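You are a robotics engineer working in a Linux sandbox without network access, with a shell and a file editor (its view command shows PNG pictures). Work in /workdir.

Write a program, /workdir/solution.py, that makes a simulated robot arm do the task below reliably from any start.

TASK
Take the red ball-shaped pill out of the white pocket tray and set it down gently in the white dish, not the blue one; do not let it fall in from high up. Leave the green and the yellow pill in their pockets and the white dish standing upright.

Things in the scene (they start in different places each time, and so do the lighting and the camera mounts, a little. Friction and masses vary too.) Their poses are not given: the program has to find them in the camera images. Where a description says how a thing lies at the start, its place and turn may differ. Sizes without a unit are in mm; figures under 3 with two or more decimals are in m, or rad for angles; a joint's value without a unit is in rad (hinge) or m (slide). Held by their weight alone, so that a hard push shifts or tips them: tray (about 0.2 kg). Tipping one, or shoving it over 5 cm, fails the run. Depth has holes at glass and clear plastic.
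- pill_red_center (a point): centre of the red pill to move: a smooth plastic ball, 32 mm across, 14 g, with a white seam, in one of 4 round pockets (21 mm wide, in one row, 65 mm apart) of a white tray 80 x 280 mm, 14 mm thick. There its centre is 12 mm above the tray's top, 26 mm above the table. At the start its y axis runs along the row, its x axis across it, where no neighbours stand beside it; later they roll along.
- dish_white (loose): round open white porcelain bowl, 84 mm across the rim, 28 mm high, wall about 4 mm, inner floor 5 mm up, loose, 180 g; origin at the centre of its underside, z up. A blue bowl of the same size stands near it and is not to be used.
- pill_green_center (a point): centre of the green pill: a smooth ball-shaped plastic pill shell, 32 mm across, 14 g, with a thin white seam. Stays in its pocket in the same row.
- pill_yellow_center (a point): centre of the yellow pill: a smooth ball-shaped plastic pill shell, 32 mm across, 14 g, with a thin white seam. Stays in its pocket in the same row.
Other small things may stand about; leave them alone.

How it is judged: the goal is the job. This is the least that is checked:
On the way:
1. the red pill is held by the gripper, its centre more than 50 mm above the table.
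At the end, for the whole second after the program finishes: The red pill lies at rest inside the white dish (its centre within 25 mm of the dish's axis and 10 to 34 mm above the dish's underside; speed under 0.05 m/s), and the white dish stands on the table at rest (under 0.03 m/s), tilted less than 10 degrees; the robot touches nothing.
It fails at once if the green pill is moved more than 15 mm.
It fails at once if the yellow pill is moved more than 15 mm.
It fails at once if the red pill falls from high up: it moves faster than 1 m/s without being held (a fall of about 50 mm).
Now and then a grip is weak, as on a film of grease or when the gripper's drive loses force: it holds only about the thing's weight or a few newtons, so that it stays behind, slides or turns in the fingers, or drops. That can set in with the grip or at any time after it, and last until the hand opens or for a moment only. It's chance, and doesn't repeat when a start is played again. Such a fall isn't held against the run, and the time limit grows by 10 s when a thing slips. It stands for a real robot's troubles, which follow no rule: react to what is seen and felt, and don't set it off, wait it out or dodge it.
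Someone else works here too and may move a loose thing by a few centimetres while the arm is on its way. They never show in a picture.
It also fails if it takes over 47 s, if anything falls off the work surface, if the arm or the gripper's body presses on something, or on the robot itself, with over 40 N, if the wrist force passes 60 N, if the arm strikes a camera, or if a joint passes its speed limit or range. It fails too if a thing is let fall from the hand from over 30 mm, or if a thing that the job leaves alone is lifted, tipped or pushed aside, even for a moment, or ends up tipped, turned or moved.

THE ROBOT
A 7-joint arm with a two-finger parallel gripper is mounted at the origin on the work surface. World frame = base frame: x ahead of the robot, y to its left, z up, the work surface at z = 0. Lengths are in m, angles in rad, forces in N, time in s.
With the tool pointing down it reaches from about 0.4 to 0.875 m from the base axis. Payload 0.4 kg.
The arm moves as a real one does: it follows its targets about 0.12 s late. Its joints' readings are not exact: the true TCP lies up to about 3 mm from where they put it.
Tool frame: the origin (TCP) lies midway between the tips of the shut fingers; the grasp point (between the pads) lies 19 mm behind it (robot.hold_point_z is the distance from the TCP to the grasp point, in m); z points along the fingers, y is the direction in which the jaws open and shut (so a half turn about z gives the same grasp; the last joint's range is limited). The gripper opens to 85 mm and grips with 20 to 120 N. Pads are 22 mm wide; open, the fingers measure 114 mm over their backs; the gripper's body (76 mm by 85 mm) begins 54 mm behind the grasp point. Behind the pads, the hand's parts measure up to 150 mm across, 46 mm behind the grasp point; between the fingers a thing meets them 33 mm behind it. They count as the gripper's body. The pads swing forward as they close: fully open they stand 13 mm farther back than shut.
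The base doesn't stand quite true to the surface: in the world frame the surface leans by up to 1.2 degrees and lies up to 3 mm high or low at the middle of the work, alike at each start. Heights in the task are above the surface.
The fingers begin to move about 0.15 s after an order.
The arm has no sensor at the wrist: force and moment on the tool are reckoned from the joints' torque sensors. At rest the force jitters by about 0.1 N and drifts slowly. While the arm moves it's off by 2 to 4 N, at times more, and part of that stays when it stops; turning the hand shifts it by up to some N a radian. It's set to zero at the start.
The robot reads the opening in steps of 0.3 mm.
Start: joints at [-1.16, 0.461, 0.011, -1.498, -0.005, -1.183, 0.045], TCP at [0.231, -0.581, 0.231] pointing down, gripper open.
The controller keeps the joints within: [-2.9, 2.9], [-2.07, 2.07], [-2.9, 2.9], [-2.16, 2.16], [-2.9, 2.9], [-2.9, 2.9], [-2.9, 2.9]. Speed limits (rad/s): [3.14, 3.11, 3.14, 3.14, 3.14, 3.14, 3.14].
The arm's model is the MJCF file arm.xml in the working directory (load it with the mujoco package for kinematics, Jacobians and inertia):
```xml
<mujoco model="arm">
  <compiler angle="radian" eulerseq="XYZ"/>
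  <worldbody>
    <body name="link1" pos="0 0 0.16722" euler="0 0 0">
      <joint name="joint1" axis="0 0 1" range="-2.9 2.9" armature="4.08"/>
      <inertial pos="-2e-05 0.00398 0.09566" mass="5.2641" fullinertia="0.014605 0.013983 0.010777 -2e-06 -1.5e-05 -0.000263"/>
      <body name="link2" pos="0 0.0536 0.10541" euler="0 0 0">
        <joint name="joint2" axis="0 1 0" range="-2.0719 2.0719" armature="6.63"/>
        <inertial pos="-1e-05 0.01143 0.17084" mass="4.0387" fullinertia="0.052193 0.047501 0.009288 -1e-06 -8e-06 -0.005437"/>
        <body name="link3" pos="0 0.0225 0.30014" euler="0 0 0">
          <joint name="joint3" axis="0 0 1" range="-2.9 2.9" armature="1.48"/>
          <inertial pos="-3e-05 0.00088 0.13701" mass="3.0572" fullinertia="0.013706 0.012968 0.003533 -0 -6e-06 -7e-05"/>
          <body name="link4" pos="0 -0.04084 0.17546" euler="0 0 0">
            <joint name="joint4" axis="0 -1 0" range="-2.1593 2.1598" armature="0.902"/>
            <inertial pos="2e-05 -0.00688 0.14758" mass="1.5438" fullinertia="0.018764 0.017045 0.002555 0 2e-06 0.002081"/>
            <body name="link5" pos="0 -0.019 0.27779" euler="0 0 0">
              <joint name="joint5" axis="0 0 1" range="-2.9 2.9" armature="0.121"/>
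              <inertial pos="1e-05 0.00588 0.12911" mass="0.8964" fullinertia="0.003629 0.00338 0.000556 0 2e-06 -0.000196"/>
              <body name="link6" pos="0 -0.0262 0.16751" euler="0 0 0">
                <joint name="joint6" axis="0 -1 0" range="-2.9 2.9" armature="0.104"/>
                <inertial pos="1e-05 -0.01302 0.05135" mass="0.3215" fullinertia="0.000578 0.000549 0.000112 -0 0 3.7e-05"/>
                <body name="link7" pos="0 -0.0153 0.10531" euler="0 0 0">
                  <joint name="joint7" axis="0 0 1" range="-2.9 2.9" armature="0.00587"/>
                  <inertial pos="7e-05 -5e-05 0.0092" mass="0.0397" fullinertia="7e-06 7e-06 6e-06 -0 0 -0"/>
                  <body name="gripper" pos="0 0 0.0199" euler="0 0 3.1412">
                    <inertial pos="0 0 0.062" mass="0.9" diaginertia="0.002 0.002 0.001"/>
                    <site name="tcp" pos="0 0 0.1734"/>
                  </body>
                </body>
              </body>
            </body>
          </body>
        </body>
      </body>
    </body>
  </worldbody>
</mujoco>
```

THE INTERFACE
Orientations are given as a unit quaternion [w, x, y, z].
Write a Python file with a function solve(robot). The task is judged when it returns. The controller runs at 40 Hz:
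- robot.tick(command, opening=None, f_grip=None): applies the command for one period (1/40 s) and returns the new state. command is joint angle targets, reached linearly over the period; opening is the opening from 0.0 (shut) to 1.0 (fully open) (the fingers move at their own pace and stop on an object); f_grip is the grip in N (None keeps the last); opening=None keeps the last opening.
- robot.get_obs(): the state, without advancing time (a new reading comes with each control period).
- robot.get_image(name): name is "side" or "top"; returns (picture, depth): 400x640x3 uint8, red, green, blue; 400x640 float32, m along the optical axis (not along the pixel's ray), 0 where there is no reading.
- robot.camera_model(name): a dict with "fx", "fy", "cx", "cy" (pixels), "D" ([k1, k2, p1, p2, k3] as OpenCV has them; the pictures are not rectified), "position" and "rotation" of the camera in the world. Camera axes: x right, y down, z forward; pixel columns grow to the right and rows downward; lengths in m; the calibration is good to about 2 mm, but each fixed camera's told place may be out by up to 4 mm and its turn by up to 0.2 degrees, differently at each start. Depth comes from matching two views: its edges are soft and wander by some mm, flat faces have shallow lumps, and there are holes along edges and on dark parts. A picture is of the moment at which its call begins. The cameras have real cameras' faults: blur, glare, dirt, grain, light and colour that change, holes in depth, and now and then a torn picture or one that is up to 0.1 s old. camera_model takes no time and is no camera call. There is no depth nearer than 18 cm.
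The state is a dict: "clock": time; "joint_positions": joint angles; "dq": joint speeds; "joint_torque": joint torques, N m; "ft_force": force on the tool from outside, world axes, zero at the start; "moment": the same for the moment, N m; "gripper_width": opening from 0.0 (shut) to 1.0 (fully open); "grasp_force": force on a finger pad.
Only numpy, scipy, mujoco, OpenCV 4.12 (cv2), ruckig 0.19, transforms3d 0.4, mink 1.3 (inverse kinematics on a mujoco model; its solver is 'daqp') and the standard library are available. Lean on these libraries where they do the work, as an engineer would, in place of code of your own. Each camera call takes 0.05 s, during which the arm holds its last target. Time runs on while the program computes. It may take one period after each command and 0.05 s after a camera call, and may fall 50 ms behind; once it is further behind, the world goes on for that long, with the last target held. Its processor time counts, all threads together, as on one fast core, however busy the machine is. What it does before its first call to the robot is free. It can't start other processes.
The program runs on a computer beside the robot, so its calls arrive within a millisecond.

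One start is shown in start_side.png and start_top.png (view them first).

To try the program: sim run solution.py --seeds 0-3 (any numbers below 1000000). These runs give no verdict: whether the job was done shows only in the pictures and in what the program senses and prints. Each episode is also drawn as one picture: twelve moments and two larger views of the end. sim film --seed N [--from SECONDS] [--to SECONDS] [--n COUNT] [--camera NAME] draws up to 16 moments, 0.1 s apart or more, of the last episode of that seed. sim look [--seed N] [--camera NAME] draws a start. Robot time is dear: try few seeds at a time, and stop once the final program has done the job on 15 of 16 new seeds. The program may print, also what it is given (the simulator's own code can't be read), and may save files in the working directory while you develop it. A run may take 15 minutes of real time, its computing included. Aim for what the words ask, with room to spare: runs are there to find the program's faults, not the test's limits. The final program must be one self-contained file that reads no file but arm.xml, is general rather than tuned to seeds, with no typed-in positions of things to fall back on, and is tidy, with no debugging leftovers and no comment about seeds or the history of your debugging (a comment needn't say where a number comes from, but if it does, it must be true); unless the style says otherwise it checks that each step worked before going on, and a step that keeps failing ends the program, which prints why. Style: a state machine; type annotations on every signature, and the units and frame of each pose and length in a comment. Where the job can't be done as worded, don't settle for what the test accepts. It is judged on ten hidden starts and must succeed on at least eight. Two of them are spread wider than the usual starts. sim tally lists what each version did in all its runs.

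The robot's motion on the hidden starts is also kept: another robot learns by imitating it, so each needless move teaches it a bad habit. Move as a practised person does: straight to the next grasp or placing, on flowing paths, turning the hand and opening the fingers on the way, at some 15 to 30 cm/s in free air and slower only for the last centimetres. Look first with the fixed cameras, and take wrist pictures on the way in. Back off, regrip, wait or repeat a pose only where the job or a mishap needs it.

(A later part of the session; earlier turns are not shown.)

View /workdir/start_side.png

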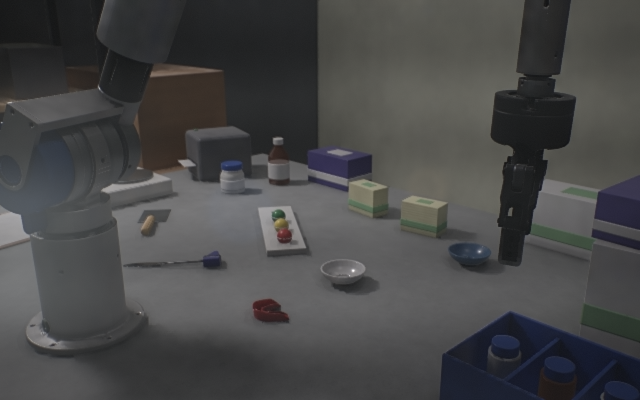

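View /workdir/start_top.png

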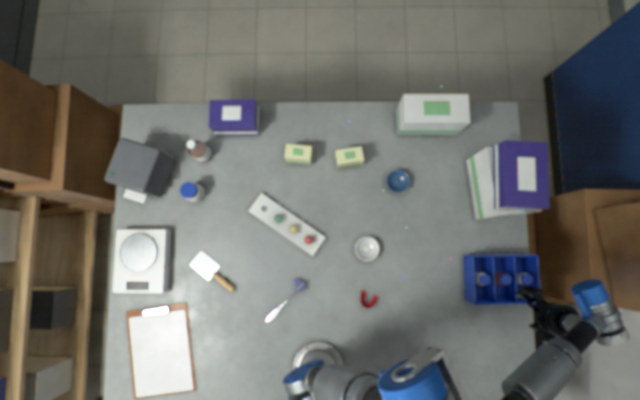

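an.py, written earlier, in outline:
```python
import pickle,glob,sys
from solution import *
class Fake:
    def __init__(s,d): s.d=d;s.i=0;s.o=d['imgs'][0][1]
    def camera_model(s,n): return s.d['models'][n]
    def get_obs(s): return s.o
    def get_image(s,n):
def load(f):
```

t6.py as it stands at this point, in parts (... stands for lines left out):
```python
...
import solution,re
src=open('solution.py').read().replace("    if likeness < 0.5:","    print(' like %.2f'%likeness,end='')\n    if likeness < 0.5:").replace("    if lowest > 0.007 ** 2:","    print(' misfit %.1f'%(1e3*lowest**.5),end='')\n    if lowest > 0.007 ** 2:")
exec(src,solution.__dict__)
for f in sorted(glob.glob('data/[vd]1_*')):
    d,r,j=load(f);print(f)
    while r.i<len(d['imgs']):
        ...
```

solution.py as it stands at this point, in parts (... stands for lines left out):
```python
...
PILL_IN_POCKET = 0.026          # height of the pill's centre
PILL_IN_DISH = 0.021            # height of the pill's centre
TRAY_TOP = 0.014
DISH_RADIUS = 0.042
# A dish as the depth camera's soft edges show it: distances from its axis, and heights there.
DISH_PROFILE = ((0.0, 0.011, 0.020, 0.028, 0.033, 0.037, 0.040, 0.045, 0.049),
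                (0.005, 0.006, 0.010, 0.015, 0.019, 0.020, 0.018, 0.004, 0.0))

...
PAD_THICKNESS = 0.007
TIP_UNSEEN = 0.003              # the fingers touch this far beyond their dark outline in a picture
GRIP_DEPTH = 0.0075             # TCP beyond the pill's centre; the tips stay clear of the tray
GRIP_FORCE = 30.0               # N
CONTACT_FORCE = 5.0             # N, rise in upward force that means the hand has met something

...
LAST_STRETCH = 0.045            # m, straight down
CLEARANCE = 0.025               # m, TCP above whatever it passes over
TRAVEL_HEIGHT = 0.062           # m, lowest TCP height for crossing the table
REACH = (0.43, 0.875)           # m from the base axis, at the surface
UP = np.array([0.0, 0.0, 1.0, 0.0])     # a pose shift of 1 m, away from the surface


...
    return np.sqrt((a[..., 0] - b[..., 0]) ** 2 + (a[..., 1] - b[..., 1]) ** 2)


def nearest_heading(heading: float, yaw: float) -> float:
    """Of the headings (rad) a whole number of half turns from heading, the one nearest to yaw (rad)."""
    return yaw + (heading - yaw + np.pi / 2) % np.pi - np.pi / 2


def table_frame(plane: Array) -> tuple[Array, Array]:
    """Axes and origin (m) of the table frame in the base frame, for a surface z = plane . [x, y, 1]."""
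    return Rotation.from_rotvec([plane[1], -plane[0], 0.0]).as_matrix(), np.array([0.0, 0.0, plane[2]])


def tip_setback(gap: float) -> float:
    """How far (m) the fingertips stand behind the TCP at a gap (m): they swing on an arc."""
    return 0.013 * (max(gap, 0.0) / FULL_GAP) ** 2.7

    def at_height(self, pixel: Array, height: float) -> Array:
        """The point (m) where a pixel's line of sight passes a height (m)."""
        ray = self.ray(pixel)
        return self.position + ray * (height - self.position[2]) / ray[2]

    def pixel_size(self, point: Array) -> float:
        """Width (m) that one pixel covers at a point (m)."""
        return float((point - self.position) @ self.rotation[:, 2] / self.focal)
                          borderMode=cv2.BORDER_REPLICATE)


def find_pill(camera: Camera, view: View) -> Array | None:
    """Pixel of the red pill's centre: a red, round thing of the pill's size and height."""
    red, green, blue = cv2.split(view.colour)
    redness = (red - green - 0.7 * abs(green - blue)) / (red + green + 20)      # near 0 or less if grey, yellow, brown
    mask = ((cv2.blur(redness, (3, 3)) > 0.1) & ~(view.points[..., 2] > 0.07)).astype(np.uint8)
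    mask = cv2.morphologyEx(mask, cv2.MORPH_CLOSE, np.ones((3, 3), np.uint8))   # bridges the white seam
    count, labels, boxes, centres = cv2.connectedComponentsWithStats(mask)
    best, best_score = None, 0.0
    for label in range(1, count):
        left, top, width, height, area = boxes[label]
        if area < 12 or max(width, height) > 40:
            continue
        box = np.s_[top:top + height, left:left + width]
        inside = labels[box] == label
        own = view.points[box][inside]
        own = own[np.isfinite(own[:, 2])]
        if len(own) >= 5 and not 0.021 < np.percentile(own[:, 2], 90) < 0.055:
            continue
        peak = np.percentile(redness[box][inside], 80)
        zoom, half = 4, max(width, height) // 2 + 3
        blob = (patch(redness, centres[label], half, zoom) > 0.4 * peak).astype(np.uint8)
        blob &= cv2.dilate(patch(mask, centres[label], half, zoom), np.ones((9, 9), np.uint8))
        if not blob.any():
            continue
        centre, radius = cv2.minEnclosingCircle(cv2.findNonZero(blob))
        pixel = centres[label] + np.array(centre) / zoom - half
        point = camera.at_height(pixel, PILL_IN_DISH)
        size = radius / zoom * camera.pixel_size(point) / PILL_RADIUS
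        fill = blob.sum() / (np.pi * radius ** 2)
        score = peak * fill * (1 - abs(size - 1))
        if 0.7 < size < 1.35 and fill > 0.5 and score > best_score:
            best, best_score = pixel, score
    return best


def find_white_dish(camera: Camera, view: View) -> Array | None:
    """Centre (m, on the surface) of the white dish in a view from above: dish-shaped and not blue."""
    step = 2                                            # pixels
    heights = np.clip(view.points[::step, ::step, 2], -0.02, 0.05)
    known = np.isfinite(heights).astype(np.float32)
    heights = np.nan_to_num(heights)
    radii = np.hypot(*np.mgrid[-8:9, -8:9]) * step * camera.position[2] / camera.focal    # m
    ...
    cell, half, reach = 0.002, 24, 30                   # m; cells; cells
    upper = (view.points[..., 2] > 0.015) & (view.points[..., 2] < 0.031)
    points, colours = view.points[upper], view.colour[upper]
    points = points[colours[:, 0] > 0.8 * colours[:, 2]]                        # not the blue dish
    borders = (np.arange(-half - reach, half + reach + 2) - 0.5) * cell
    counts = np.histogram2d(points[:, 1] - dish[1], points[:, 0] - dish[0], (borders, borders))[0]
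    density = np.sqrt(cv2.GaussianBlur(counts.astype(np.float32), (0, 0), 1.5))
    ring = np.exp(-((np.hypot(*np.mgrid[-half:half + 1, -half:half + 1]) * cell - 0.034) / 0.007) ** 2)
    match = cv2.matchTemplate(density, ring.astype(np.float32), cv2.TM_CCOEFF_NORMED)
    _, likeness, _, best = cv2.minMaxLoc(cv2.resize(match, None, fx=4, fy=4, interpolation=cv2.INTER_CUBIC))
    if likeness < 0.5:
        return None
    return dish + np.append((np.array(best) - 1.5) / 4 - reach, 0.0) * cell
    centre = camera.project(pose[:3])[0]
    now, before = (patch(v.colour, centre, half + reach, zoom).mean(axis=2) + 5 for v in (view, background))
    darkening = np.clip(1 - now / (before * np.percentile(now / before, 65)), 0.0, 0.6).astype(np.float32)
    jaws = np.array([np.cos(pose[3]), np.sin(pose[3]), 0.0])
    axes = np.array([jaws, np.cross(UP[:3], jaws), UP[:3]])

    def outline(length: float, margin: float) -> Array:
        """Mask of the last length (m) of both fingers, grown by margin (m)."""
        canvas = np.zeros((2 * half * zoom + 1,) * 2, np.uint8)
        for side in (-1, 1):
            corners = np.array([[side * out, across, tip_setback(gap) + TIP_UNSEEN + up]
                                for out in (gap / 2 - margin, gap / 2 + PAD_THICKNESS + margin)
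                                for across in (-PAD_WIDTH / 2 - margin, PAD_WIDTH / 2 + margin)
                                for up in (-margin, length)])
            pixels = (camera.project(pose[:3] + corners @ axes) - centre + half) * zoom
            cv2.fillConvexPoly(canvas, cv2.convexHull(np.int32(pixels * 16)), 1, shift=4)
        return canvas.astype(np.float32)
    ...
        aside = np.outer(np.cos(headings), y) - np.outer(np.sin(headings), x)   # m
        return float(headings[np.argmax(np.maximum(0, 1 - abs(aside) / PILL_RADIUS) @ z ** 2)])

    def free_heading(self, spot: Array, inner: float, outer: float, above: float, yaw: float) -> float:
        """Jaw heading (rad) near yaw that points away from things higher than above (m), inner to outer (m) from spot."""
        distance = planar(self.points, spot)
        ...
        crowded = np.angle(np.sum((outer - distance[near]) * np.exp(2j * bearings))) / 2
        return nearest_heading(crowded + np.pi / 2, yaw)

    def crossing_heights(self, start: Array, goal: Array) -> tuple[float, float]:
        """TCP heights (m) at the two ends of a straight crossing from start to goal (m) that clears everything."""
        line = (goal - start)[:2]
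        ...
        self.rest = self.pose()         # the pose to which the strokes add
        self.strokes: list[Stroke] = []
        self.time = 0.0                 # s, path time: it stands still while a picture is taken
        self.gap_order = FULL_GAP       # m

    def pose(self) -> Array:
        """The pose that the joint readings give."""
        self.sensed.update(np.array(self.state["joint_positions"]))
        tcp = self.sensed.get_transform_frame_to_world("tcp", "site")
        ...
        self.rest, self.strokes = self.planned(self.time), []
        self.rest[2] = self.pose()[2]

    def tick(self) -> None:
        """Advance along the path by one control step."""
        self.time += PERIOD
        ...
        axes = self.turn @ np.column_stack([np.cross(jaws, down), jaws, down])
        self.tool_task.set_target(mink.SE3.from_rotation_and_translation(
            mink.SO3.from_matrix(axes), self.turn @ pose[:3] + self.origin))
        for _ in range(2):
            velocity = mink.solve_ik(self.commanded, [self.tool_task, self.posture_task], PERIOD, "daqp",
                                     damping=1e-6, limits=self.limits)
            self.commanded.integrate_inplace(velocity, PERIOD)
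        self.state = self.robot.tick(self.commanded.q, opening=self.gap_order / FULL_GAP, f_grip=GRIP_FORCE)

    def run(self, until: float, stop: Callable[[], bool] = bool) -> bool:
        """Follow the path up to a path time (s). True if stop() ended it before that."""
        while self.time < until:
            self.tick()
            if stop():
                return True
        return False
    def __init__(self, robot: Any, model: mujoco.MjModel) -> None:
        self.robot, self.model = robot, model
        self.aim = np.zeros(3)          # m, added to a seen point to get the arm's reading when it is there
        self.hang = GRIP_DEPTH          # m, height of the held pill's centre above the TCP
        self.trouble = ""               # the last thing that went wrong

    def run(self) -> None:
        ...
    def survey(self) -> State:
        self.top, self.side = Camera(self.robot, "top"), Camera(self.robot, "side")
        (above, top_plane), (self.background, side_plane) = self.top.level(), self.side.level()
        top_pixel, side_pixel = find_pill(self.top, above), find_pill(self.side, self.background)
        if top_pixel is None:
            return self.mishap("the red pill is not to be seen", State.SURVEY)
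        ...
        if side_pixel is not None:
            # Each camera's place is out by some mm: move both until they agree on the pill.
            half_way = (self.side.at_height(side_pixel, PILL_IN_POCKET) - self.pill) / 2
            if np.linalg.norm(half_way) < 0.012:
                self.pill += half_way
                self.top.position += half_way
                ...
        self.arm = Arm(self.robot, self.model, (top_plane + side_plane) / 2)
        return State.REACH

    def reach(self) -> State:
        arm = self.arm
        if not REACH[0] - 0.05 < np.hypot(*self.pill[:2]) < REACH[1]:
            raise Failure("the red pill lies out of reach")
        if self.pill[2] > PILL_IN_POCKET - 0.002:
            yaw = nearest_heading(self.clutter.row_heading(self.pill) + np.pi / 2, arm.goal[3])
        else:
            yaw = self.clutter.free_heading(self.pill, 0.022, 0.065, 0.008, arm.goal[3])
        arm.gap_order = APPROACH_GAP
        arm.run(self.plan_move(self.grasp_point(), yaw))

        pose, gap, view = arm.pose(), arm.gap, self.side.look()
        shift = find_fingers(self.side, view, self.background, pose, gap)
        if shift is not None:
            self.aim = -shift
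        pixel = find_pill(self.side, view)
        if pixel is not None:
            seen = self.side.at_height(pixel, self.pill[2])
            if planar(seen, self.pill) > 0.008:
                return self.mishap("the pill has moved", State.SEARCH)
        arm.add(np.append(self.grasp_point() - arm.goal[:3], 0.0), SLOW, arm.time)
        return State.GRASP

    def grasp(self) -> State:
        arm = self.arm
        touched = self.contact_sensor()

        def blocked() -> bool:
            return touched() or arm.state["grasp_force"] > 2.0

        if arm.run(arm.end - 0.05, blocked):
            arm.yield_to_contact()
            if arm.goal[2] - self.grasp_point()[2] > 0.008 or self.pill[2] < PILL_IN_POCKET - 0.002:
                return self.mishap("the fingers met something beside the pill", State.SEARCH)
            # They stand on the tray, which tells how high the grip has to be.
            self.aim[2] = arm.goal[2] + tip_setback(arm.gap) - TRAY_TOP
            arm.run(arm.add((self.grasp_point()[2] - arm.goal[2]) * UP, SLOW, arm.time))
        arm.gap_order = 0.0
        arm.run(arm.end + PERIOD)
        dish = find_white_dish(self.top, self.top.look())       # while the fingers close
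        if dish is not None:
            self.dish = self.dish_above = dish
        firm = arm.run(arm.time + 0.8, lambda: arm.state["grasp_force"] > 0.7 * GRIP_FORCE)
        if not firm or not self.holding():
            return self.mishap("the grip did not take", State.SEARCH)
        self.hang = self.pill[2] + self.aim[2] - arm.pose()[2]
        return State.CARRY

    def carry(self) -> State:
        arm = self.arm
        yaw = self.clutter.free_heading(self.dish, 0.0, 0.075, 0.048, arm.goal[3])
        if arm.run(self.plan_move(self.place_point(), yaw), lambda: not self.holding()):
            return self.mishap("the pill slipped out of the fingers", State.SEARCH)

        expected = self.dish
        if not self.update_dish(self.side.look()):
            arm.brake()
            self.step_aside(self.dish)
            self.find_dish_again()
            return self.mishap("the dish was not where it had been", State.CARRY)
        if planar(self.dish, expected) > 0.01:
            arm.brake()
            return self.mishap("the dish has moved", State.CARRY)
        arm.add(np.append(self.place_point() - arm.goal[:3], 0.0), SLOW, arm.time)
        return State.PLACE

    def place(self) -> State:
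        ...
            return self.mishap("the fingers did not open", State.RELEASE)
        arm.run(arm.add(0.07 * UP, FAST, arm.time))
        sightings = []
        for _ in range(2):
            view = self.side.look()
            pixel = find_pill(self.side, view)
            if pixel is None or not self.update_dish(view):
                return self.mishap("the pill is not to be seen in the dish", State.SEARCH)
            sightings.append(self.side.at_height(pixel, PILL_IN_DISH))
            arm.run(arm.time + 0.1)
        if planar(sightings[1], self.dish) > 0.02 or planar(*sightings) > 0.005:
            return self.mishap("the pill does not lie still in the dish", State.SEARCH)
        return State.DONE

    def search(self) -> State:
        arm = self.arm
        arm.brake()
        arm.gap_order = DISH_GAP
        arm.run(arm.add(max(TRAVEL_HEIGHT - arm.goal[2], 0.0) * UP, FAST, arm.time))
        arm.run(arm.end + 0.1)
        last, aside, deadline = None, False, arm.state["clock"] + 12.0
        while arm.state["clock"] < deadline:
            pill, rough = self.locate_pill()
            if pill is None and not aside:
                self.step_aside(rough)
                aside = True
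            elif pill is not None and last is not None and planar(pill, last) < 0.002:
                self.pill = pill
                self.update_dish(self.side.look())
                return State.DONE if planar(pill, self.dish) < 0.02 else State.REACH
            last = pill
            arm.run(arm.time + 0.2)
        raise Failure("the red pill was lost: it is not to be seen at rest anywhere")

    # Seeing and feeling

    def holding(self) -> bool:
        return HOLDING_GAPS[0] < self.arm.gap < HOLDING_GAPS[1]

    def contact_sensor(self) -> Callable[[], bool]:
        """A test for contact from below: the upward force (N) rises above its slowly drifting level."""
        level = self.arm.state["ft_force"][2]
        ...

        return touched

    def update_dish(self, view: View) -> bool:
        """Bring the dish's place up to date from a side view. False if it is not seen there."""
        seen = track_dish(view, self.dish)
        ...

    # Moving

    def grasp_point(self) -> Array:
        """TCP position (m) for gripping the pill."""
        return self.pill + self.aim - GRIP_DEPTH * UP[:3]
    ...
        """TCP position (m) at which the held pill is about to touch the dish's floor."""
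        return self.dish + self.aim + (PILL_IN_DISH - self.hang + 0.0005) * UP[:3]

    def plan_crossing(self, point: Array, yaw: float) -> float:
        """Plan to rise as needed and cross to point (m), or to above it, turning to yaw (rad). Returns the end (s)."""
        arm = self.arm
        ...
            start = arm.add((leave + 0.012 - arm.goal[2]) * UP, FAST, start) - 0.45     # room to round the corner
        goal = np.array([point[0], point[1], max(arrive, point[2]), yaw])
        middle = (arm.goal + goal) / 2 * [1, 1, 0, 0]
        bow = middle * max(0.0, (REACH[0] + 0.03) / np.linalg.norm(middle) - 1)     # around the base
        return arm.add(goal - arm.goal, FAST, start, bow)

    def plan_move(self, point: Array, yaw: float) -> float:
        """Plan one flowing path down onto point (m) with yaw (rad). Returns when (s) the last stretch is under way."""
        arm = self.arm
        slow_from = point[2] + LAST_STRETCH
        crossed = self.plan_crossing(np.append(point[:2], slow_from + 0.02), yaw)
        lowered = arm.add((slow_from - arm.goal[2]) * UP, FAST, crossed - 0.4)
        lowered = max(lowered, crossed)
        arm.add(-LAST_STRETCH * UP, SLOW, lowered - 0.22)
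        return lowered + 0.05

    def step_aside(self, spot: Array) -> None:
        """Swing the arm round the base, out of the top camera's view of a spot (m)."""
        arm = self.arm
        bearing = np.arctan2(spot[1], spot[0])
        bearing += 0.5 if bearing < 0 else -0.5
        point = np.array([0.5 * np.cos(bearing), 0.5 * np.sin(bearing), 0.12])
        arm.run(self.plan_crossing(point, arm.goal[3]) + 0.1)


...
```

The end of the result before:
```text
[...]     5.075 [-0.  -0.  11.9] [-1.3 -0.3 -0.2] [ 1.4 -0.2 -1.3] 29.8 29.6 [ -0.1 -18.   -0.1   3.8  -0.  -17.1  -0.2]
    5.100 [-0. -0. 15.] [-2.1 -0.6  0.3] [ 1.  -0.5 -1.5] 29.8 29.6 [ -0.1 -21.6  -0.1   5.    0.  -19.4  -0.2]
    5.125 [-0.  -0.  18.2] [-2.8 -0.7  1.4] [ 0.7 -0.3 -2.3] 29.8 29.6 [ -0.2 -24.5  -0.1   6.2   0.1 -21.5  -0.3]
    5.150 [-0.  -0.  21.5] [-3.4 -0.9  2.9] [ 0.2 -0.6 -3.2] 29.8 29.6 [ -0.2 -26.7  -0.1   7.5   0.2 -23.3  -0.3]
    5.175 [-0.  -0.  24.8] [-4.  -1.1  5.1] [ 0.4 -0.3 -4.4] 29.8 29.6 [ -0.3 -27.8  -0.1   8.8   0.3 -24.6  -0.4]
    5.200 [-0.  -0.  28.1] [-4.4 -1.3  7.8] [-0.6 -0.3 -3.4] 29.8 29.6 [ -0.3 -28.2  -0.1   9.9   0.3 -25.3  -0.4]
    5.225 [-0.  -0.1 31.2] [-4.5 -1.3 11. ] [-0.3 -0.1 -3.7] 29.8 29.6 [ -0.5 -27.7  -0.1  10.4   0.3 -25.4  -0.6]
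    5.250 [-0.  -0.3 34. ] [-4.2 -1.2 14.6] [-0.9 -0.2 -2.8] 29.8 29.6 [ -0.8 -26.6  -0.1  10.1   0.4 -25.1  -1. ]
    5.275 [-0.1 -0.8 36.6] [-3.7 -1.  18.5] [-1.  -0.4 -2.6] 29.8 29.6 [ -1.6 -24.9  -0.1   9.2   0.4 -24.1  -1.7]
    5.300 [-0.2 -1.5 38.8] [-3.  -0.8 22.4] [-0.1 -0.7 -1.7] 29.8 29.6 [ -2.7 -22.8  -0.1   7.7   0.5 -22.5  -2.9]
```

```bash
cd /workdir; cat > t8.py <<'E'
from an import *
np.set_printoptions(suppress=True,precision=1,linewidth=150)
ims=[]
for f in sorted(glob.glob(sys.argv[1]))[:3]:
    d=pickle.load(open(f,'rb'))
    T=np.array([o['clock'] for q,_,o in d['log']]);C=np.array([q for q,_,o in d['log']]);Q=np.array([o['joint_positions'] for q,_,o in d['log']])
    im=np.full((4*130,1400,3),255,'u1')
    for k,jn in enumerate((0,1,3,5)):
        ref=np.mean([np.interp(T-l,T,C[:,jn]) for l in np.linspace(.06,.18,7)],0);e=(ref-Q[:,jn])*1e3;v=np.gradient(ref,T)
        y=65+130*k;cv2.line(im,(0,y),(1400,y),(200,200,200))
        for s,col in((e*6,(0,0,255)),(v*130,(255,0,0))): cv2.polylines(im,[np.int32(np.c_[T*140,y-s]*16)],False,col,1,cv2.LINE_AA,4)
        cv2.putText(im,'j%d max %.1f mrad'%(jn+1,abs(e).max()),(2,y-45),0,.5,(0,0,0))
    ims.append(im)
cv2.imwrite('a.png',np.vstack(ims))
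E
python t8.py 'data/v1_*'
```

View /workdir/a.png

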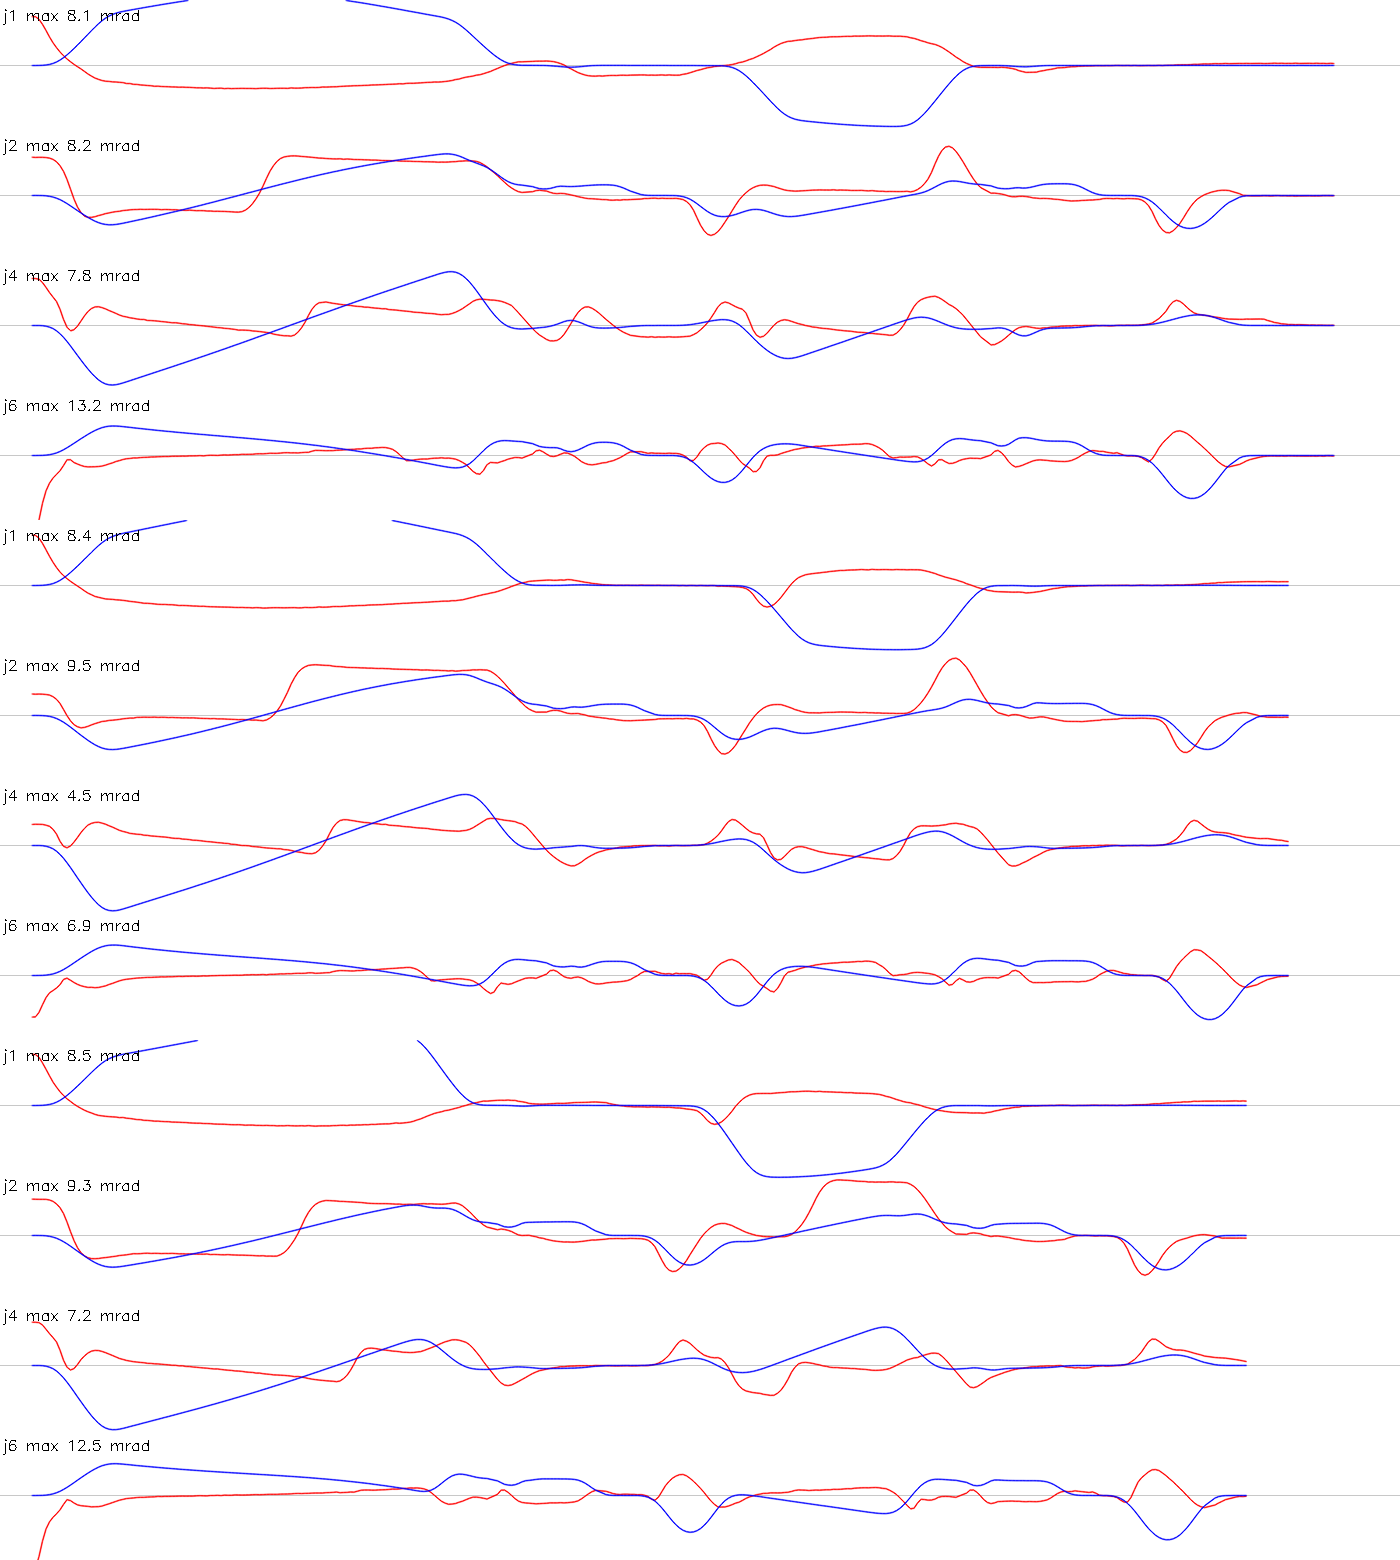

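```bash
cd /workdir; python - <<'E'
s=open('solution.py').read()
def rep(a,b):
    global s
    assert s.count(a)==1,(s.count(a),a)
    s=s.replace(a,b)
def between(a,b,new):
    global s
    i=s.index(a);j=s.index(b,i);s=s[:i]+new+s[j:]

rep('''GRIP_FORCE = 30.0''','''CRAMPED_DEPTH = 0.005           # the same where the pill has rolled against something
GRIP_FORCE = 30.0''')
rep('''REACH = (0.43, 0.875)           # m from the base axis, at the surface
''','''REACH = (0.30, 0.875)           # m from the base axis
UPRIGHT_REACH = 0.447           # m from the base axis; nearer than this the tool has to lean
WRIST_LENGTH = 0.30             # m, from the wrist's pivot to the TCP
''')
between('def nearest_heading','def table_frame','')
rep('''def tip_setback(''','''def tool_axes(pose: Array) -> Array:
    """The tool's x, y (jaws) and z (fingers) axes at a pose, as columns. Near the base it leans inwards."""
    jaws, down = np.array([np.cos(pose[3]), np.sin(pose[3]), 0.0]), -UP[:3]
    radius = np.hypot(pose[0], pose[1])
    lean = np.arcsin(np.clip((UPRIGHT_REACH - radius) / WRIST_LENGTH, 0.0, 0.5))
    tilt = Rotation.from_rotvec(np.array([-pose[1], pose[0], 0.0]) * lean / radius).as_matrix()
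    return tilt @ np.column_stack([np.cross(jaws, down), jaws, down])


def tip_setback(''')
rep('''    def pixel_size(''','''    def in_line(self, point: Array, other: Array) -> Array:
        """The point (m) on the line of sight through point (m) that is nearest to other (m)."""
        line = point - self.position
        return self.position + line * (line @ (other - self.position)) / (line @ line)

    def pixel_size(''')
between('def find_pill','def find_white_dish','''def find_pill(camera: Camera, view: View) -> Array | None:
    """Centre (m) of the red pill: a red, round thing of the pill's size that lies low.

    The colours fix the line of sight well; the place along it comes from depth and is rougher.
    """
    red, green, blue = cv2.split(view.colour)
    redness = (red - green - 0.7 * abs(green - blue)) / (red + green + 20)      # near 0 or less if grey, yellow, brown
    mask = (cv2.blur(redness, (3, 3)) > 0.1).astype(np.uint8)
    mask[view.points[..., 2] > 0.07] = 0
    mask = cv2.morphologyEx(mask, cv2.MORPH_CLOSE, np.ones((3, 3), np.uint8))   # bridges the white seam
    count, labels, boxes, middles = cv2.connectedComponentsWithStats(mask)
    best, best_score = None, 0.0
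    for label in range(1, count):
        left, top, width, height, area = boxes[label]
        if area < 12 or max(width, height) > 40:
            continue
        box = np.s_[top:top + height, left:left + width]
        peak = np.percentile(redness[box][labels[box] == label], 80)
        zoom, half = 4, max(width, height) // 2 + 3
        blob = (patch(redness, middles[label], half, zoom) > 0.4 * peak).astype(np.uint8)
        blob &= cv2.dilate(patch(mask, middles[label], half, zoom), np.ones((9, 9), np.uint8))
        if not blob.any():
            continue
        middle, radius = cv2.minEnclosingCircle(cv2.findNonZero(blob))
        pixel = middles[label] + np.array(middle) / zoom - half
        centre = camera.at_height(pixel, PILL_IN_DISH)
        column, row = np.maximum(np.rint(pixel).astype(int) - 2, 0)
        face = view.points[row:row + 5, column:column + 5].reshape(-1, 3)
        face = face[np.isfinite(face[:, 2])]
        if len(face) >= 3:
            centre = camera.in_line(centre, np.median(face, axis=0)) + 0.88 * PILL_RADIUS * camera.ray(pixel)
        size = radius / zoom * camera.pixel_size(centre) / PILL_RADIUS
        fill = blob.sum() / (np.pi * radius ** 2)
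        score = peak * fill * (1 - abs(size - 1)) * (1.0 if len(face) >= 3 else 0.5)
        if 0.7 < size < 1.35 and fill > 0.5 and 0.009 < centre[2] < 0.04 and score > best_score:
            best, best_score = centre, score
    return best


''')
rep('''    def in_line(''','''    def slide_to_height(self, point: Array, height: float) -> Array:
        """The point (m) on the line of sight through point (m) that lies at a height (m)."""
        line = point - self.position
        return self.position + line * (height - self.position[2]) / line[2]

    def in_line(''')
rep('''        ray = self.ray(pixel)
        return self.position + ray * (height - self.position[2]) / ray[2]
''','''        return self.slide_to_height(self.position + self.ray(pixel), height)
''')
rep('''    points = points[colours[:, 0] > 0.8 * colours[:, 2]]                        # not the blue dish
''','''    red, green, blue = colours.T
    points = points[(red > 0.8 * blue) & (red < 1.3 * green)]                   # not the blue dish, not the pill
''')
rep('''    match = cv2.matchTemplate(density, ring.astype(np.float32), cv2.TM_CCOEFF_NORMED)
''','''    ring = np.float32(ring / ring.sum())
    match = cv2.matchTemplate(density, ring, cv2.TM_CCOEFF_NORMED)
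    match[cv2.matchTemplate(density, ring, cv2.TM_CCORR) < 0.15] = 0.0          # next to nothing is there
''')
rep('''    jaws = np.array([np.cos(pose[3]), np.sin(pose[3]), 0.0])
    axes = np.array([jaws, np.cross(UP[:3], jaws), UP[:3]])
''','''    axes = tool_axes(pose)
''')
rep('''[[side * out, across, tip_setback(gap) + TIP_UNSEEN + up]
''','''[[across, side * out, -tip_setback(gap) - TIP_UNSEEN - back]
''')
rep('''                                for up in (-margin, length)])
''','''                                for back in (-margin, length)])      # m, tool frame
''')
rep('corners @ axes)','corners @ axes.T)')
between('    def free_heading','    def crossing_heights','''    def free_heading(self, spot: Array, within: float, above: float) -> float | None:
        """Jaw heading (rad) that avoids things higher than above (m) within a distance (m) of spot (m), if any."""
        distance = planar(self.points, spot)
        near = (distance < within) & (self.points[:, 2] > above)
        if near.sum() < 5:
            return None
        bearings = np.arctan2(self.points[near, 1] - spot[1], self.points[near, 0] - spot[0])
        return float(np.angle(np.sum((within - distance[near]) * np.exp(2j * bearings))) / 2 + np.pi / 2)

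    def way_out(self, pill: Array) -> Array | None:
        """Unit direction away from whatever the pill (m) lies against, if anything."""
        near = self.points[(planar(self.points, pill) < PILL_RADIUS + 0.014) & (self.points[:, 2] > 0.012)]
        if len(near) < 5:
            return None
        away = (pill - near.mean(axis=0)) * [1, 1, 0]
        return away / max(np.linalg.norm(away), 0.01)

    def follow(self, old: Array, new: Array) -> None:
        """Account for a dish that was moved from old to new (m)."""
        self.points[planar(self.points, old) < DISH_RADIUS + 0.005] += new - old

''')
rep('Unit direction away from whatever the pill (m) lies against, if anything.','Direction (length up to 1) away from whatever the pill (m) lies against, if anything.')
rep('''        self.gap_order = FULL_GAP       # m
''','''        self.gap_order = FULL_GAP       # m
        self.solve(self.rest)
        self.settling = self.state["joint_positions"] - self.commanded.q    # rad, eases the tool square to the surface
''')
between('    def tick(self)','    def run(self, until','''    def yaw_for(self, heading: float | None, point: Array) -> float:
        """The yaw (rad) that gives the jaws a heading (rad; None for any) at point (m) with the least turning."""
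        now = self.planned(self.time)
        turn = 0.0 if heading is None else (heading - now[3] + np.pi / 2) % np.pi - np.pi / 2
        last_joint = self.commanded.q[6] + np.arctan2(point[1], point[0]) - np.arctan2(now[1], now[0]) - turn
        excess = last_joint - np.clip(last_joint, -2.65, 2.65)
        return now[3] + turn + (excess if heading is None else np.pi * np.sign(excess))

    def solve(self, pose: Array) -> None:
        """Step the commanded joints towards a pose."""
        self.tool_task.set_target(mink.SE3.from_rotation_and_translation(
            mink.SO3.from_matrix(self.turn @ tool_axes(pose)), self.turn @ pose[:3] + self.origin))
        for _ in range(2):
            velocity = mink.solve_ik(self.commanded, [self.tool_task, self.posture_task], PERIOD, "daqp",
                                     damping=1e-6, limits=self.limits)
            self.commanded.integrate_inplace(velocity, PERIOD)

    def tick(self) -> None:
        """Advance along the path by one control step."""
        self.time += PERIOD
        self.rest = self.rest + sum(s.shift for s in self.strokes if s.end <= self.time)
        self.strokes = [s for s in self.strokes if s.end > self.time]
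        self.solve(self.planned(self.time))
        self.settling *= 0.94
        self.state = self.robot.tick(self.commanded.q + self.settling, opening=self.gap_order / FULL_GAP,
                                     f_grip=GRIP_FORCE)

''')
rep('stop: Callable[[], bool] = bool)','stop: Callable[[], bool] | None = None)')
rep('            if stop():','            if stop is not None and stop():')
rep('''        self.hang = GRIP_DEPTH          # m, height of the held pill's centre above the TCP
''','''        self.depth = GRIP_DEPTH         # m, from the pill's centre to the TCP, along the fingers
        self.sidestep = np.zeros(3)     # m, from the pill's centre to the TCP, across the pads
''')
between("        top_pixel, side_pixel = find_pill","            if np.linalg.norm(half_way)",'''        from_top, from_side = find_pill(self.top, above), find_pill(self.side, self.background)
        if from_top is None:
            return self.mishap("the red pill is not to be seen", State.SURVEY)
        self.pill = self.top.slide_to_height(from_top, PILL_IN_POCKET)
        if from_side is not None:
            # Each camera's place is out by some mm: move both until they agree on the pill.
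            half_way = (self.side.slide_to_height(from_side, PILL_IN_POCKET) - self.pill) / 2
''')
between('    def reach(self)','    def carry(self)','''    def reach(self) -> State:
        arm = self.arm
        if not REACH[0] < np.hypot(*self.pill[:2]) < REACH[1]:
            raise Failure("the red pill lies out of reach")
        heading, arm.gap_order = self.choose_grip()
        arm.run(self.plan_move(self.grasp_point(), arm.yaw_for(heading, self.pill)))

        pose, gap, view = arm.pose(), arm.gap, self.side.look()
        shift = find_fingers(self.side, view, self.background, pose, gap)
        if shift is not None:
            self.aim = -shift
        seen = find_pill(self.side, view)
        if seen is not None:
            seen = self.side.in_line(seen, self.pill)
            if np.linalg.norm(seen - self.pill) > 0.004:
                return self.mishap("the pill has moved", State.SEARCH)
        self.steer(self.grasp_point())
        return State.GRASP

    def grasp(self) -> State:
        arm = self.arm
        touched = self.contact_sensor()
        if arm.run(arm.end - 0.05, lambda: touched() or arm.state["grasp_force"] > 2.0):
            arm.yield_to_contact()
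            short = arm.goal[2] - self.grasp_point()[2]         # m, that the hand stopped short by
            if short > (0.008 if self.on_tray() else self.depth - 0.002):
                return self.mishap("the fingers met something beside the pill", State.SEARCH)
            if self.on_tray():                                  # touching the tray tells its true height
                self.aim[2] = arm.goal[2] + tip_setback(arm.gap) - TRAY_TOP
                self.steer(self.grasp_point())
                arm.run(arm.end)
            else:
                self.depth -= short
        arm.gap_order = 0.0
        arm.run(arm.end + PERIOD)
        dish = find_white_dish(self.top, self.top.look())       # while the fingers close
        if dish is not None and planar(dish, self.dish) < 0.07:
            self.dish_above = dish
            self.move_dish(dish)
        firm = arm.run(arm.time + 0.8, lambda: arm.state["grasp_force"] > 0.7 * GRIP_FORCE)
        if not firm or not self.holding():
            return self.mishap("the grip did not take", State.SEARCH)
        return State.CARRY

''')
rep('''        yaw = self.clutter.free_heading(self.dish, 0.0, 0.075, 0.048, arm.goal[3])
''','''        yaw = arm.yaw_for(self.clutter.free_heading(self.dish, 0.075, 0.048), self.dish)
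''')
rep('''        arm.add(np.append(self.place_point() - arm.goal[:3], 0.0), SLOW, arm.time)
''','''        self.steer(self.place_point())
''')
rep('''            pixel = find_pill(self.side, view)
            if pixel is None or not self.update_dish(view):''','''            seen = find_pill(self.side, view)
            if seen is None or not self.update_dish(view):''')
rep('''            sightings.append(self.side.at_height(pixel, PILL_IN_DISH))
            arm.run(arm.time + 0.1)
        if planar(sightings[1], self.dish) > 0.02 or''','''            sightings.append(self.side.slide_to_height(seen, PILL_IN_DISH))
        if planar(sightings[1], self.dish) > IN_DISH or''')
rep('''        for _ in range(2):
            view = self.side.look()
''','''        for _ in range(2):
            arm.run(arm.time + 0.1)
            view = self.side.look()
''')
rep('''DISH_RADIUS = 0.042
''','''DISH_RADIUS = 0.042
IN_DISH = 0.022                 # a pill this near to a dish's axis lies in it
''')
between('    def search(self)','    # Seeing and feeling','''    def search(self) -> State:
        arm = self.arm
        arm.brake()
        arm.gap_order = max(arm.gap_order, DISH_GAP)
        arm.add(max(TRAVEL_HEIGHT - arm.goal[2], 0.0) * UP, FAST, arm.time)
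        arm.run(arm.end)
        last, misses, deadline = None, 0, arm.state["clock"] + 15.0
        while arm.state["clock"] < deadline:
            pill = self.locate_pill()
            if pill is None:
                misses += 1
                if misses % 5 == 2:
                    self.step_aside()
            elif last is not None and planar(pill, last) < 0.003:
                self.pill = pill
                self.update_dish(self.side.look())
                return State.DONE if planar(pill, self.dish) < IN_DISH else State.REACH
            last = pill
            arm.run(arm.time + 0.2)
        raise Failure("the red pill was lost: it is not to be seen at rest anywhere")

''')
rep('''    def contact_sensor(''','''    def on_tray(self) -> bool:
        return self.pill[2] > (PILL_IN_POCKET + PILL_IN_DISH) / 2

    def contact_sensor(''')
between('    def update_dish','    # Moving','''    def move_dish(self, dish: Array) -> None:
        """Take dish (m) as the white dish's place."""
        self.clutter.follow(self.dish, dish)
        self.dish = dish

    def update_dish(self, view: View) -> bool:
        """Bring the dish's place up to date from a side view. False if it is not seen there."""
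        seen = track_dish(view, self.dish)
        if seen is not None:
            self.move_dish((seen + self.dish_above) / 2 if planar(seen, self.dish_above) < 0.012 else seen)
        return seen is not None

    def locate_pill(self) -> Array | None:
        """The pill's centre (m), by whichever cameras see it."""
        from_side, from_top = find_pill(self.side, self.side.look()), find_pill(self.top, self.top.look())
        if from_side is None:
            return from_top
        if from_top is not None and planar(from_top, from_side) < 0.015:
            return self.side.in_line(from_side, from_top)
        unmoved = self.side.in_line(from_side, self.pill)
        return unmoved if np.linalg.norm(unmoved - self.pill) < 0.002 and planar(from_side, self.pill) < 0.01 else from_side

''')
rep('''        if not self.update_dish(self.side.look()):
            arm.brake()
            self.step_aside(self.dish)
            self.find_dish_again()
            return self.mishap("the dish was not where it had been", State.CARRY)
''','''        if not (self.update_dish(self.side.look()) or self.update_dish(self.side.look())):
            arm.brake()
            self.step_aside()
            dish = find_white_dish(self.top, self.top.look(2))
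            if dish is None:
                raise Failure("the white dish is no longer to be seen")
            self.dish_above = dish
            self.move_dish(dish)
            return self.mishap("the dish was not where it had been", State.CARRY)
''')
between('    def grasp_point','    def plan_crossing','''    def choose_grip(self) -> tuple[float | None, float]:
        """Settle how the pill is to be gripped. Returns the jaws' heading (rad; None for any) and their gap (m)."""
        self.depth, self.sidestep = GRIP_DEPTH, np.zeros(3)
        if self.on_tray():
            return self.clutter.row_heading(self.pill) + np.pi / 2, APPROACH_GAP
        if np.hypot(*self.pill[:2]) < UPRIGHT_REACH - 0.05:     # keeps the leaning tool's fingertips level
            return np.arctan2(self.pill[1], self.pill[0]) + np.pi / 2, APPROACH_GAP
        heading = self.clutter.free_heading(self.pill, 0.06, 0.008)
        away = self.clutter.way_out(self.pill)
        if away is None or heading is None:
            return heading, APPROACH_GAP
        across = np.array([-np.sin(heading), np.cos(heading), 0.0])
        self.depth, self.sidestep = CRAMPED_DEPTH, 0.005 * across * (across @ away)
        return heading, DISH_GAP

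    def grasp_point(self) -> Array:
        """TCP position (m) for gripping the pill."""
        return self.pill + self.aim + self.sidestep + self.depth * tool_axes(np.append(self.pill, 0.0))[:, 2]

    def place_point(self) -> Array:
        """TCP position (m) at which the held pill is about to touch the dish's floor."""
        return self.dish + self.aim + (PILL_IN_DISH - self.depth + 0.0005) * UP[:3]

    def steer(self, point: Array) -> None:
        """Bend the path under way so that it ends at point (m)."""
        self.arm.add(np.append(point - self.arm.goal[:3], 0.0), SLOW, self.arm.time)

''')
rep('''        bow = middle * max(0.0, (REACH[0] + 0.03) / np.linalg.norm(middle) - 1)     # around the base
''','''        berth = min(UPRIGHT_REACH + 0.02, (np.hypot(*arm.goal[:2]) + np.hypot(*goal[:2])) / 2)     # m, round the base
        bow = middle * max(0.0, berth / np.linalg.norm(middle) - 1)
''')
rep('''        crossed = self.plan_crossing(np.append(point[:2], slow_from + 0.02), yaw)
''','''        corner = min(0.02, 0.2 * planar(arm.goal, point))       # m, height in which to round the corner
        crossed = self.plan_crossing(np.append(point[:2], slow_from + corner), yaw)
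''')
rep('''    def step_aside(self, spot: Array) -> None:
        """Swing the arm round the base, out of the top camera's view of a spot (m)."""
        arm = self.arm
        bearing = np.arctan2(spot[1], spot[0])
''','''    def step_aside(self) -> None:
        """Swing the arm round the base, so that the cameras see what it hid."""
        arm = self.arm
        bearing = np.arctan2(arm.goal[1], arm.goal[0])
''')
rep('self.plan_crossing(point, arm.goal[3]) + 0.1','self.plan_crossing(point, arm.yaw_for(None, point)) + 0.1')
open('solution.py','w').write(s)
E
cat > t6.py <<'E'
from an import *
import solution,re
np.set_printoptions(suppress=True,precision=1,linewidth=150)
src=open('solution.py').read().replace("    if likeness < 0.5:","    print(' %.2f/%.2f'%(likeness,cv2.matchTemplate(density, ring, cv2.TM_CCORR).max()),end='')\n    if likeness < 0.5:").replace("        if 0.7 < size","        if V: print('   ',camera.name,centre*1e3,'size %.2f fill %.2f peak %.2f'%(size,fill,peak))\n        if 0.7 < size").replace("max(width, height) > 40","max(width, height) > 60")
solution.V=False
exec(src,solution.__dict__)
for f in sorted(glob.glob('data/[vd]1_*')):
    d,r,j=load(f);print(f);solution.V=False
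    while r.i<len(d['imgs']):
        n=d['imgs'][r.i][0];v=getattr(j,n).look()
        if n=='side': solution.track_dish(v,j.dish)
    print('\n false:',end='')
    for p in (j.pill,j.pill+[0,.06,0],j.pill-[0,.06,0],np.array([.7,0,0]),np.array([.7,-.1,0]),np.array([.25,-.2,0])): solution.track_dish(v,p)
    print();solution.V=True;solution.find_pill(j.side,v);r.i=0;solution.find_pill(j.top,j.top.look())
E
python t6.py
```

```text
data/d1_111.pkl
 0.84/0.67 0.85/0.64 0.87/0.65 0.85/0.66 0.85/0.68 0.87/0.68 0.83/0.63 0.86/0.66 0.85/0.62 0.86/0.67 0.87/0.67 0.86/0.65 0.84/0.67 0.79/0.60 0.78/0.63
 false: 0.17/0.18 0.43/0.37 0.00/0.01 0.27/0.20 0.36/0.19 0.00/0.00
    side [891.4 609.9  21. ] size 1.80 fill 0.59 peak 0.11
    side [ 527.4 -246.4   22.8] size 0.94 fill 0.70 peak 0.37
    side [ 225.6 -171.8    6.3] size 2.00 fill 0.49 peak 0.39
    side [ 342.9 -603.2   21. ] size 1.54 fill 0.54 peak 0.15
    top [634.5  95.1  22.8] size 0.89 fill 0.93 peak 0.40
    top [ 228.3 -169.1  -16. ] size 2.19 fill 0.56 peak 0.39
    top [579.6 153.6  26.1] size 0.84 fill 0.95 peak 0.31
    top [ 612.9 1403.2 -426.4] size 1.17 fill 0.57 peak 0.16
    top [ 227.9 -176.1  -11.4] size 2.22 fill 0.56 peak 0.41
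    side [581.1 158.5  26.3] size 0.88 fill 0.88 peak 0.31
    side [ 233.3 -166.9    2.7] size 1.96 fill 0.45 peak 0.39
    side [ 352.9 -601.7   21. ] size 1.56 fill 0.52 peak 0.19
data/d1_129.pkl
 0.80/0.59 0.84/0.62 0.81/0.63 0.81/0.61 0.80/0.62 0.81/0.61 0.78/0.63 0.78/0.60 0.83/0.63 0.84/0.63 0.84/0.64 0.85/0.61 0.84/0.63 0.79/0.57 0.79/0.55
 false: 0.29/0.21 0.00/0.15 0.34/0.27 0.43/0.27 0.26/0.24 0.00/0.00
    side [ 539.1 -196.3   21.6] size 0.93 fill 0.66 peak 0.37
    side [ 229.7 -172.5    4.6] size 1.96 fill 0.43 peak 0.41
    side [ 352.5 -604.4   21. ] size 1.57 fill 0.51 peak 0.20
    top [580.3 155.8  29.2] size 0.84 fill 0.94 peak 0.31
    top [ 228.5 -173.7  -13.6] size 2.22 fill 0.57 peak 0.41
    top [1008.3 1101.5  -80. ] size 2.26 fill 0.27 peak 0.10
    top [ 601.8 1393.7 -460.3] size 4.53 fill 0.26 peak 0.12
    top [500.6  80.2  24. ] size 0.94 fill 0.95 peak 0.22
    top [ 232.2 -173.3  -16.7] size 2.10 fill 0.56 peak 0.39
    side [922.7 686.3  21. ] size 1.74 fill 0.59 peak 0.13
    side [499.1  78.8  25.9] size 0.91 fill 0.75 peak 0.34
    side [ 232.  -169.     4.1] size 1.98 fill 0.49 peak 0.40
    side [ 351.6 -601.3   21. ] size 1.56 fill 0.51 peak 0.18
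data/d1_707.pkl
 0.83/0.71 0.84/0.73 0.84/0.73 0.82/0.69 0.84/0.72 0.83/0.72 0.80/0.61 0.79/0.63
 false: 0.32/0.36 0.39/0.36 0.32/0.36 0.00/0.15 0.43/0.20 0.00/0.00
    side [ 661.  1234.3   11.4] size 1.99 fill 0.26 peak 0.14
    side [926.3 689.3  21. ] size 1.71 fill 0.58 peak 0.13
    side [ 493.5 -279.2   21.7] size 1.06 fill 0.73 peak 0.35
    side [ 237.9 -162.1   -0.4] size 2.01 fill 0.48 peak 0.40
    side [ 352.7 -600.5   21. ] size 1.55 fill 0.51 peak 0.18
    top [ 600.9 1388.9 -455.3] size 4.50 fill 0.26 peak 0.12
    top [499.7  79.5  24.3] size 0.94 fill 0.94 peak 0.23
    top [ 231.4 -174.1  -16.5] size 2.10 fill 0.56 peak 0.39
    top [629.4  96.5  25.1] size 0.89 fill 0.93 peak 0.40
    top [ 224.1 -167.5  -14.9] size 2.19 fill 0.56 peak 0.40
    side [894.6 607.   21. ] size 1.81 fill 0.55 peak 0.11
    side [636.1  91.4  26.8] size 0.95 fill 0.92 peak 0.35
    side [ 230.8 -172.2    5.3] size 2.00 fill 0.49 peak 0.39
    side [ 348.  -604.8   21. ] size 1.55 fill 0.54 peak 0.15
data/v1_111.pkl
 0.84/0.67 0.86/0.66 0.78/0.61 0.80/0.61 0.75/0.59 0.80/0.62 0.75/0.57
 false: 0.00/0.13 0.30/0.24 0.00/0.00 0.27/0.20 0.33/0.18 0.00/0.00
    side [896.  614.7  21. ] size 1.66 fill 0.66 peak 0.11
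    side [ 530.7 -239.4   24.2] size 0.96 fill 0.75 peak 0.40
    side [ 229.2 -167.7    3.8] size 2.01 fill 0.49 peak 0.39
    side [ 343.7 -603.2   21. ] size 1.55 fill 0.54 peak 0.16
    top [634.5  95.1  22.8] size 0.89 fill 0.93 peak 0.40
    top [ 228.3 -169.1  -16. ] size 2.19 fill 0.56 peak 0.39
    top [579.6 153.6  26.1] size 0.84 fill 0.95 peak 0.31
    top [ 612.9 1403.2 -426.4] size 1.17 fill 0.57 peak 0.16
    top [ 227.9 -176.1  -11.4] size 2.22 fill 0.56 peak 0.41
    side [581.1 158.5  26.3] size 0.88 fill 0.88 peak 0.31
    side [ 233.3 -166.9    2.7] size 1.96 fill 0.45 peak 0.39
    side [ 352.9 -601.7   21. ] size 1.56 fill 0.52 peak 0.19
data/v1_129.pkl
 0.80/0.59 0.83/0.61 0.78/0.55 0.76/0.57
 false: 0.34/0.32 0.00/0.14 0.34/0.32 0.43/0.29 0.27/0.22 0.00/0.00
    side [ 539.  -198.5   22.7] size 0.95 fill 0.75 peak 0.38
    side [ 231.2 -170.6    3.1] size 1.97 fill 0.43 peak 0.40
    side [ 351.8 -604.4   21. ] size 1.55 fill 0.51 peak 0.21
    top [580.3 155.8  29.2] size 0.84 fill 0.94 peak 0.31
    top [ 228.5 -173.7  -13.6] size 2.22 fill 0.57 peak 0.41
    top [1008.3 1101.5  -80. ] size 2.26 fill 0.27 peak 0.10
    top [ 601.8 1393.7 -460.3] size 4.53 fill 0.26 peak 0.12
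    top [500.6  80.2  24. ] size 0.94 fill 0.95 peak 0.22
    top [ 232.2 -173.3  -16.7] size 2.10 fill 0.56 peak 0.39
    side [922.7 686.3  21. ] size 1.74 fill 0.59 peak 0.13
    side [499.1  78.8  25.9] size 0.91 fill 0.75 peak 0.34
    side [ 232.  -169.     4.1] size 1.98 fill 0.49 peak 0.40
    side [ 351.6 -601.3   21. ] size 1.56 fill 0.51 peak 0.18
data/v1_707.pkl
 0.83/0.71 0.83/0.71 0.80/0.65 0.80/0.66
 false: 0.30/0.29 0.35/0.31 0.30/0.29 0.41/0.16 0.42/0.22 0.00/0.00
    side [ 661.9 1236.2   11.2] size 1.97 fill 0.26 peak 0.14
    side [924.3 687.6  21. ] size 1.73 fill 0.59 peak 0.13
    side [ 495.7 -283.3   23.7] size 0.94 fill 0.75 peak 0.38
    side [ 232.  -169.2    4.3] size 1.99 fill 0.48 peak 0.40
    side [ 352.6 -600.6   21. ] size 1.56 fill 0.50 peak 0.18
    top [ 600.9 1388.9 -455.3] size 4.50 fill 0.26 peak 0.12
    top [499.7  79.5  24.3] size 0.94 fill 0.94 peak 0.23
    top [ 231.4 -174.1  -16.5] size 2.10 fill 0.56 peak 0.39
    top [ 717.8 1087.8  -96.2] size 1.14 fill 0.56 peak 0.13
    top [618.   88.6  24.9] size 0.88 fill 0.92 peak 0.37
    top [ 627.6 1382.6 -404.9] size 1.30 fill 0.69 peak 0.18
    top [  322.3 -1046.5  -355.8] size 1.37 fill 0.54 peak 0.16
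    top [  273.9 -1042.4  -273.5] size 1.44 fill 0.64 peak 0.14
    top [ 232.8 -174.4  -13.2] size 2.22 fill 0.58 peak 0.42
    side [879.4 663.1  21. ] size 1.31 fill 0.62 peak 0.12
    side [611.6  89.   26.4] size 0.90 fill 0.90 peak 0.32
    side [ 229.6 -170.6    6. ] size 1.97 fill 0.49 peak 0.42
    side [ 342.3 -602.5   21. ] size 1.55 fill 0.56 peak 0.17
data/v1_844.pkl
 0.81/0.56 0.79/0.56 0.75/0.51 0.71/0.50
 false: 0.39/0.27 0.42/0.38 0.39/0.27 0.46/0.30 0.72/0.50 0.00/0.00
    side [882.4 662.8  21. ] size 1.30 fill 0.63 peak 0.12
    side [ 645.7 -138.3   24.3] size 0.92 fill 0.74 peak 0.34
    side [ 234.3 -169.2    4.9] size 1.97 fill 0.49 peak 0.43
    side [ 344.5 -603.2   21. ] size 1.55 fill 0.56 peak 0.17
    top [ 977.6 1102.1  -89.8] size 1.14 fill 0.65 peak 0.14
    top [ 916.  1101.1  -80.1] size 1.41 fill 0.36 peak 0.15
    top [ 794.5 1098.9   34.1] size 0.87 fill 0.68 peak 0.15
    top [ 806.2 1099.3  -70.8] size 1.18 fill 0.52 peak 0.12
    top [ 678.5 1147.9  -61.4] size 1.91 fill 0.26 peak 0.13
    top [ 662.1 1242.9  -89.1] size 2.86 fill 0.40 peak 0.13
    top [615.1  88.9  26.6] size 0.87 fill 0.93 peak 0.39
    top [ 672.4 1041.6 -399.6] size 1.61 fill 0.51 peak 0.14
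    top [ 624.7 1371.4 -405. ] size 2.94 fill 0.40 peak 0.17
    top [ 624.4 1270.  -428.3] size 1.82 fill 0.45 peak 0.16
    top [ 600.1 1399.7 -445.7] size 2.47 fill 0.38 peak 0.15
    top [ 604.4 1342.1 -468.4] size 1.51 fill 0.53 peak 0.13
    top [  541.  -1051.9  -156.9] size 1.66 fill 0.52 peak 0.13
    top [  503.5 -1042.6  -282.7] size 2.60 fill 0.32 peak 0.15
    top [  487.8 -1045.   -349.3] size 3.35 fill 0.19 peak 0.16
    top [  475.2 -1043.   -202.3] size 1.07 fill 0.63 peak 0.14
    top [  438.5 -1045.1  -265.5] size 2.17 fill 0.28 peak 0.16
    top [  373.2 -1043.2  -376.5] size 1.25 fill 0.54 peak 0.16
    top [  314.  -1043.5  -359.6] size 1.28 fill 0.70 peak 0.17
    top [  270.4 -1043.3  -297.3] size 2.05 fill 0.37 peak 0.18
    top [ 229.8 -173.4  -12.4] size 2.21 fill 0.57 peak 0.41
    top [ 232.2 -848.7   21. ] size 1.45 fill 0.54 peak 0.17
```

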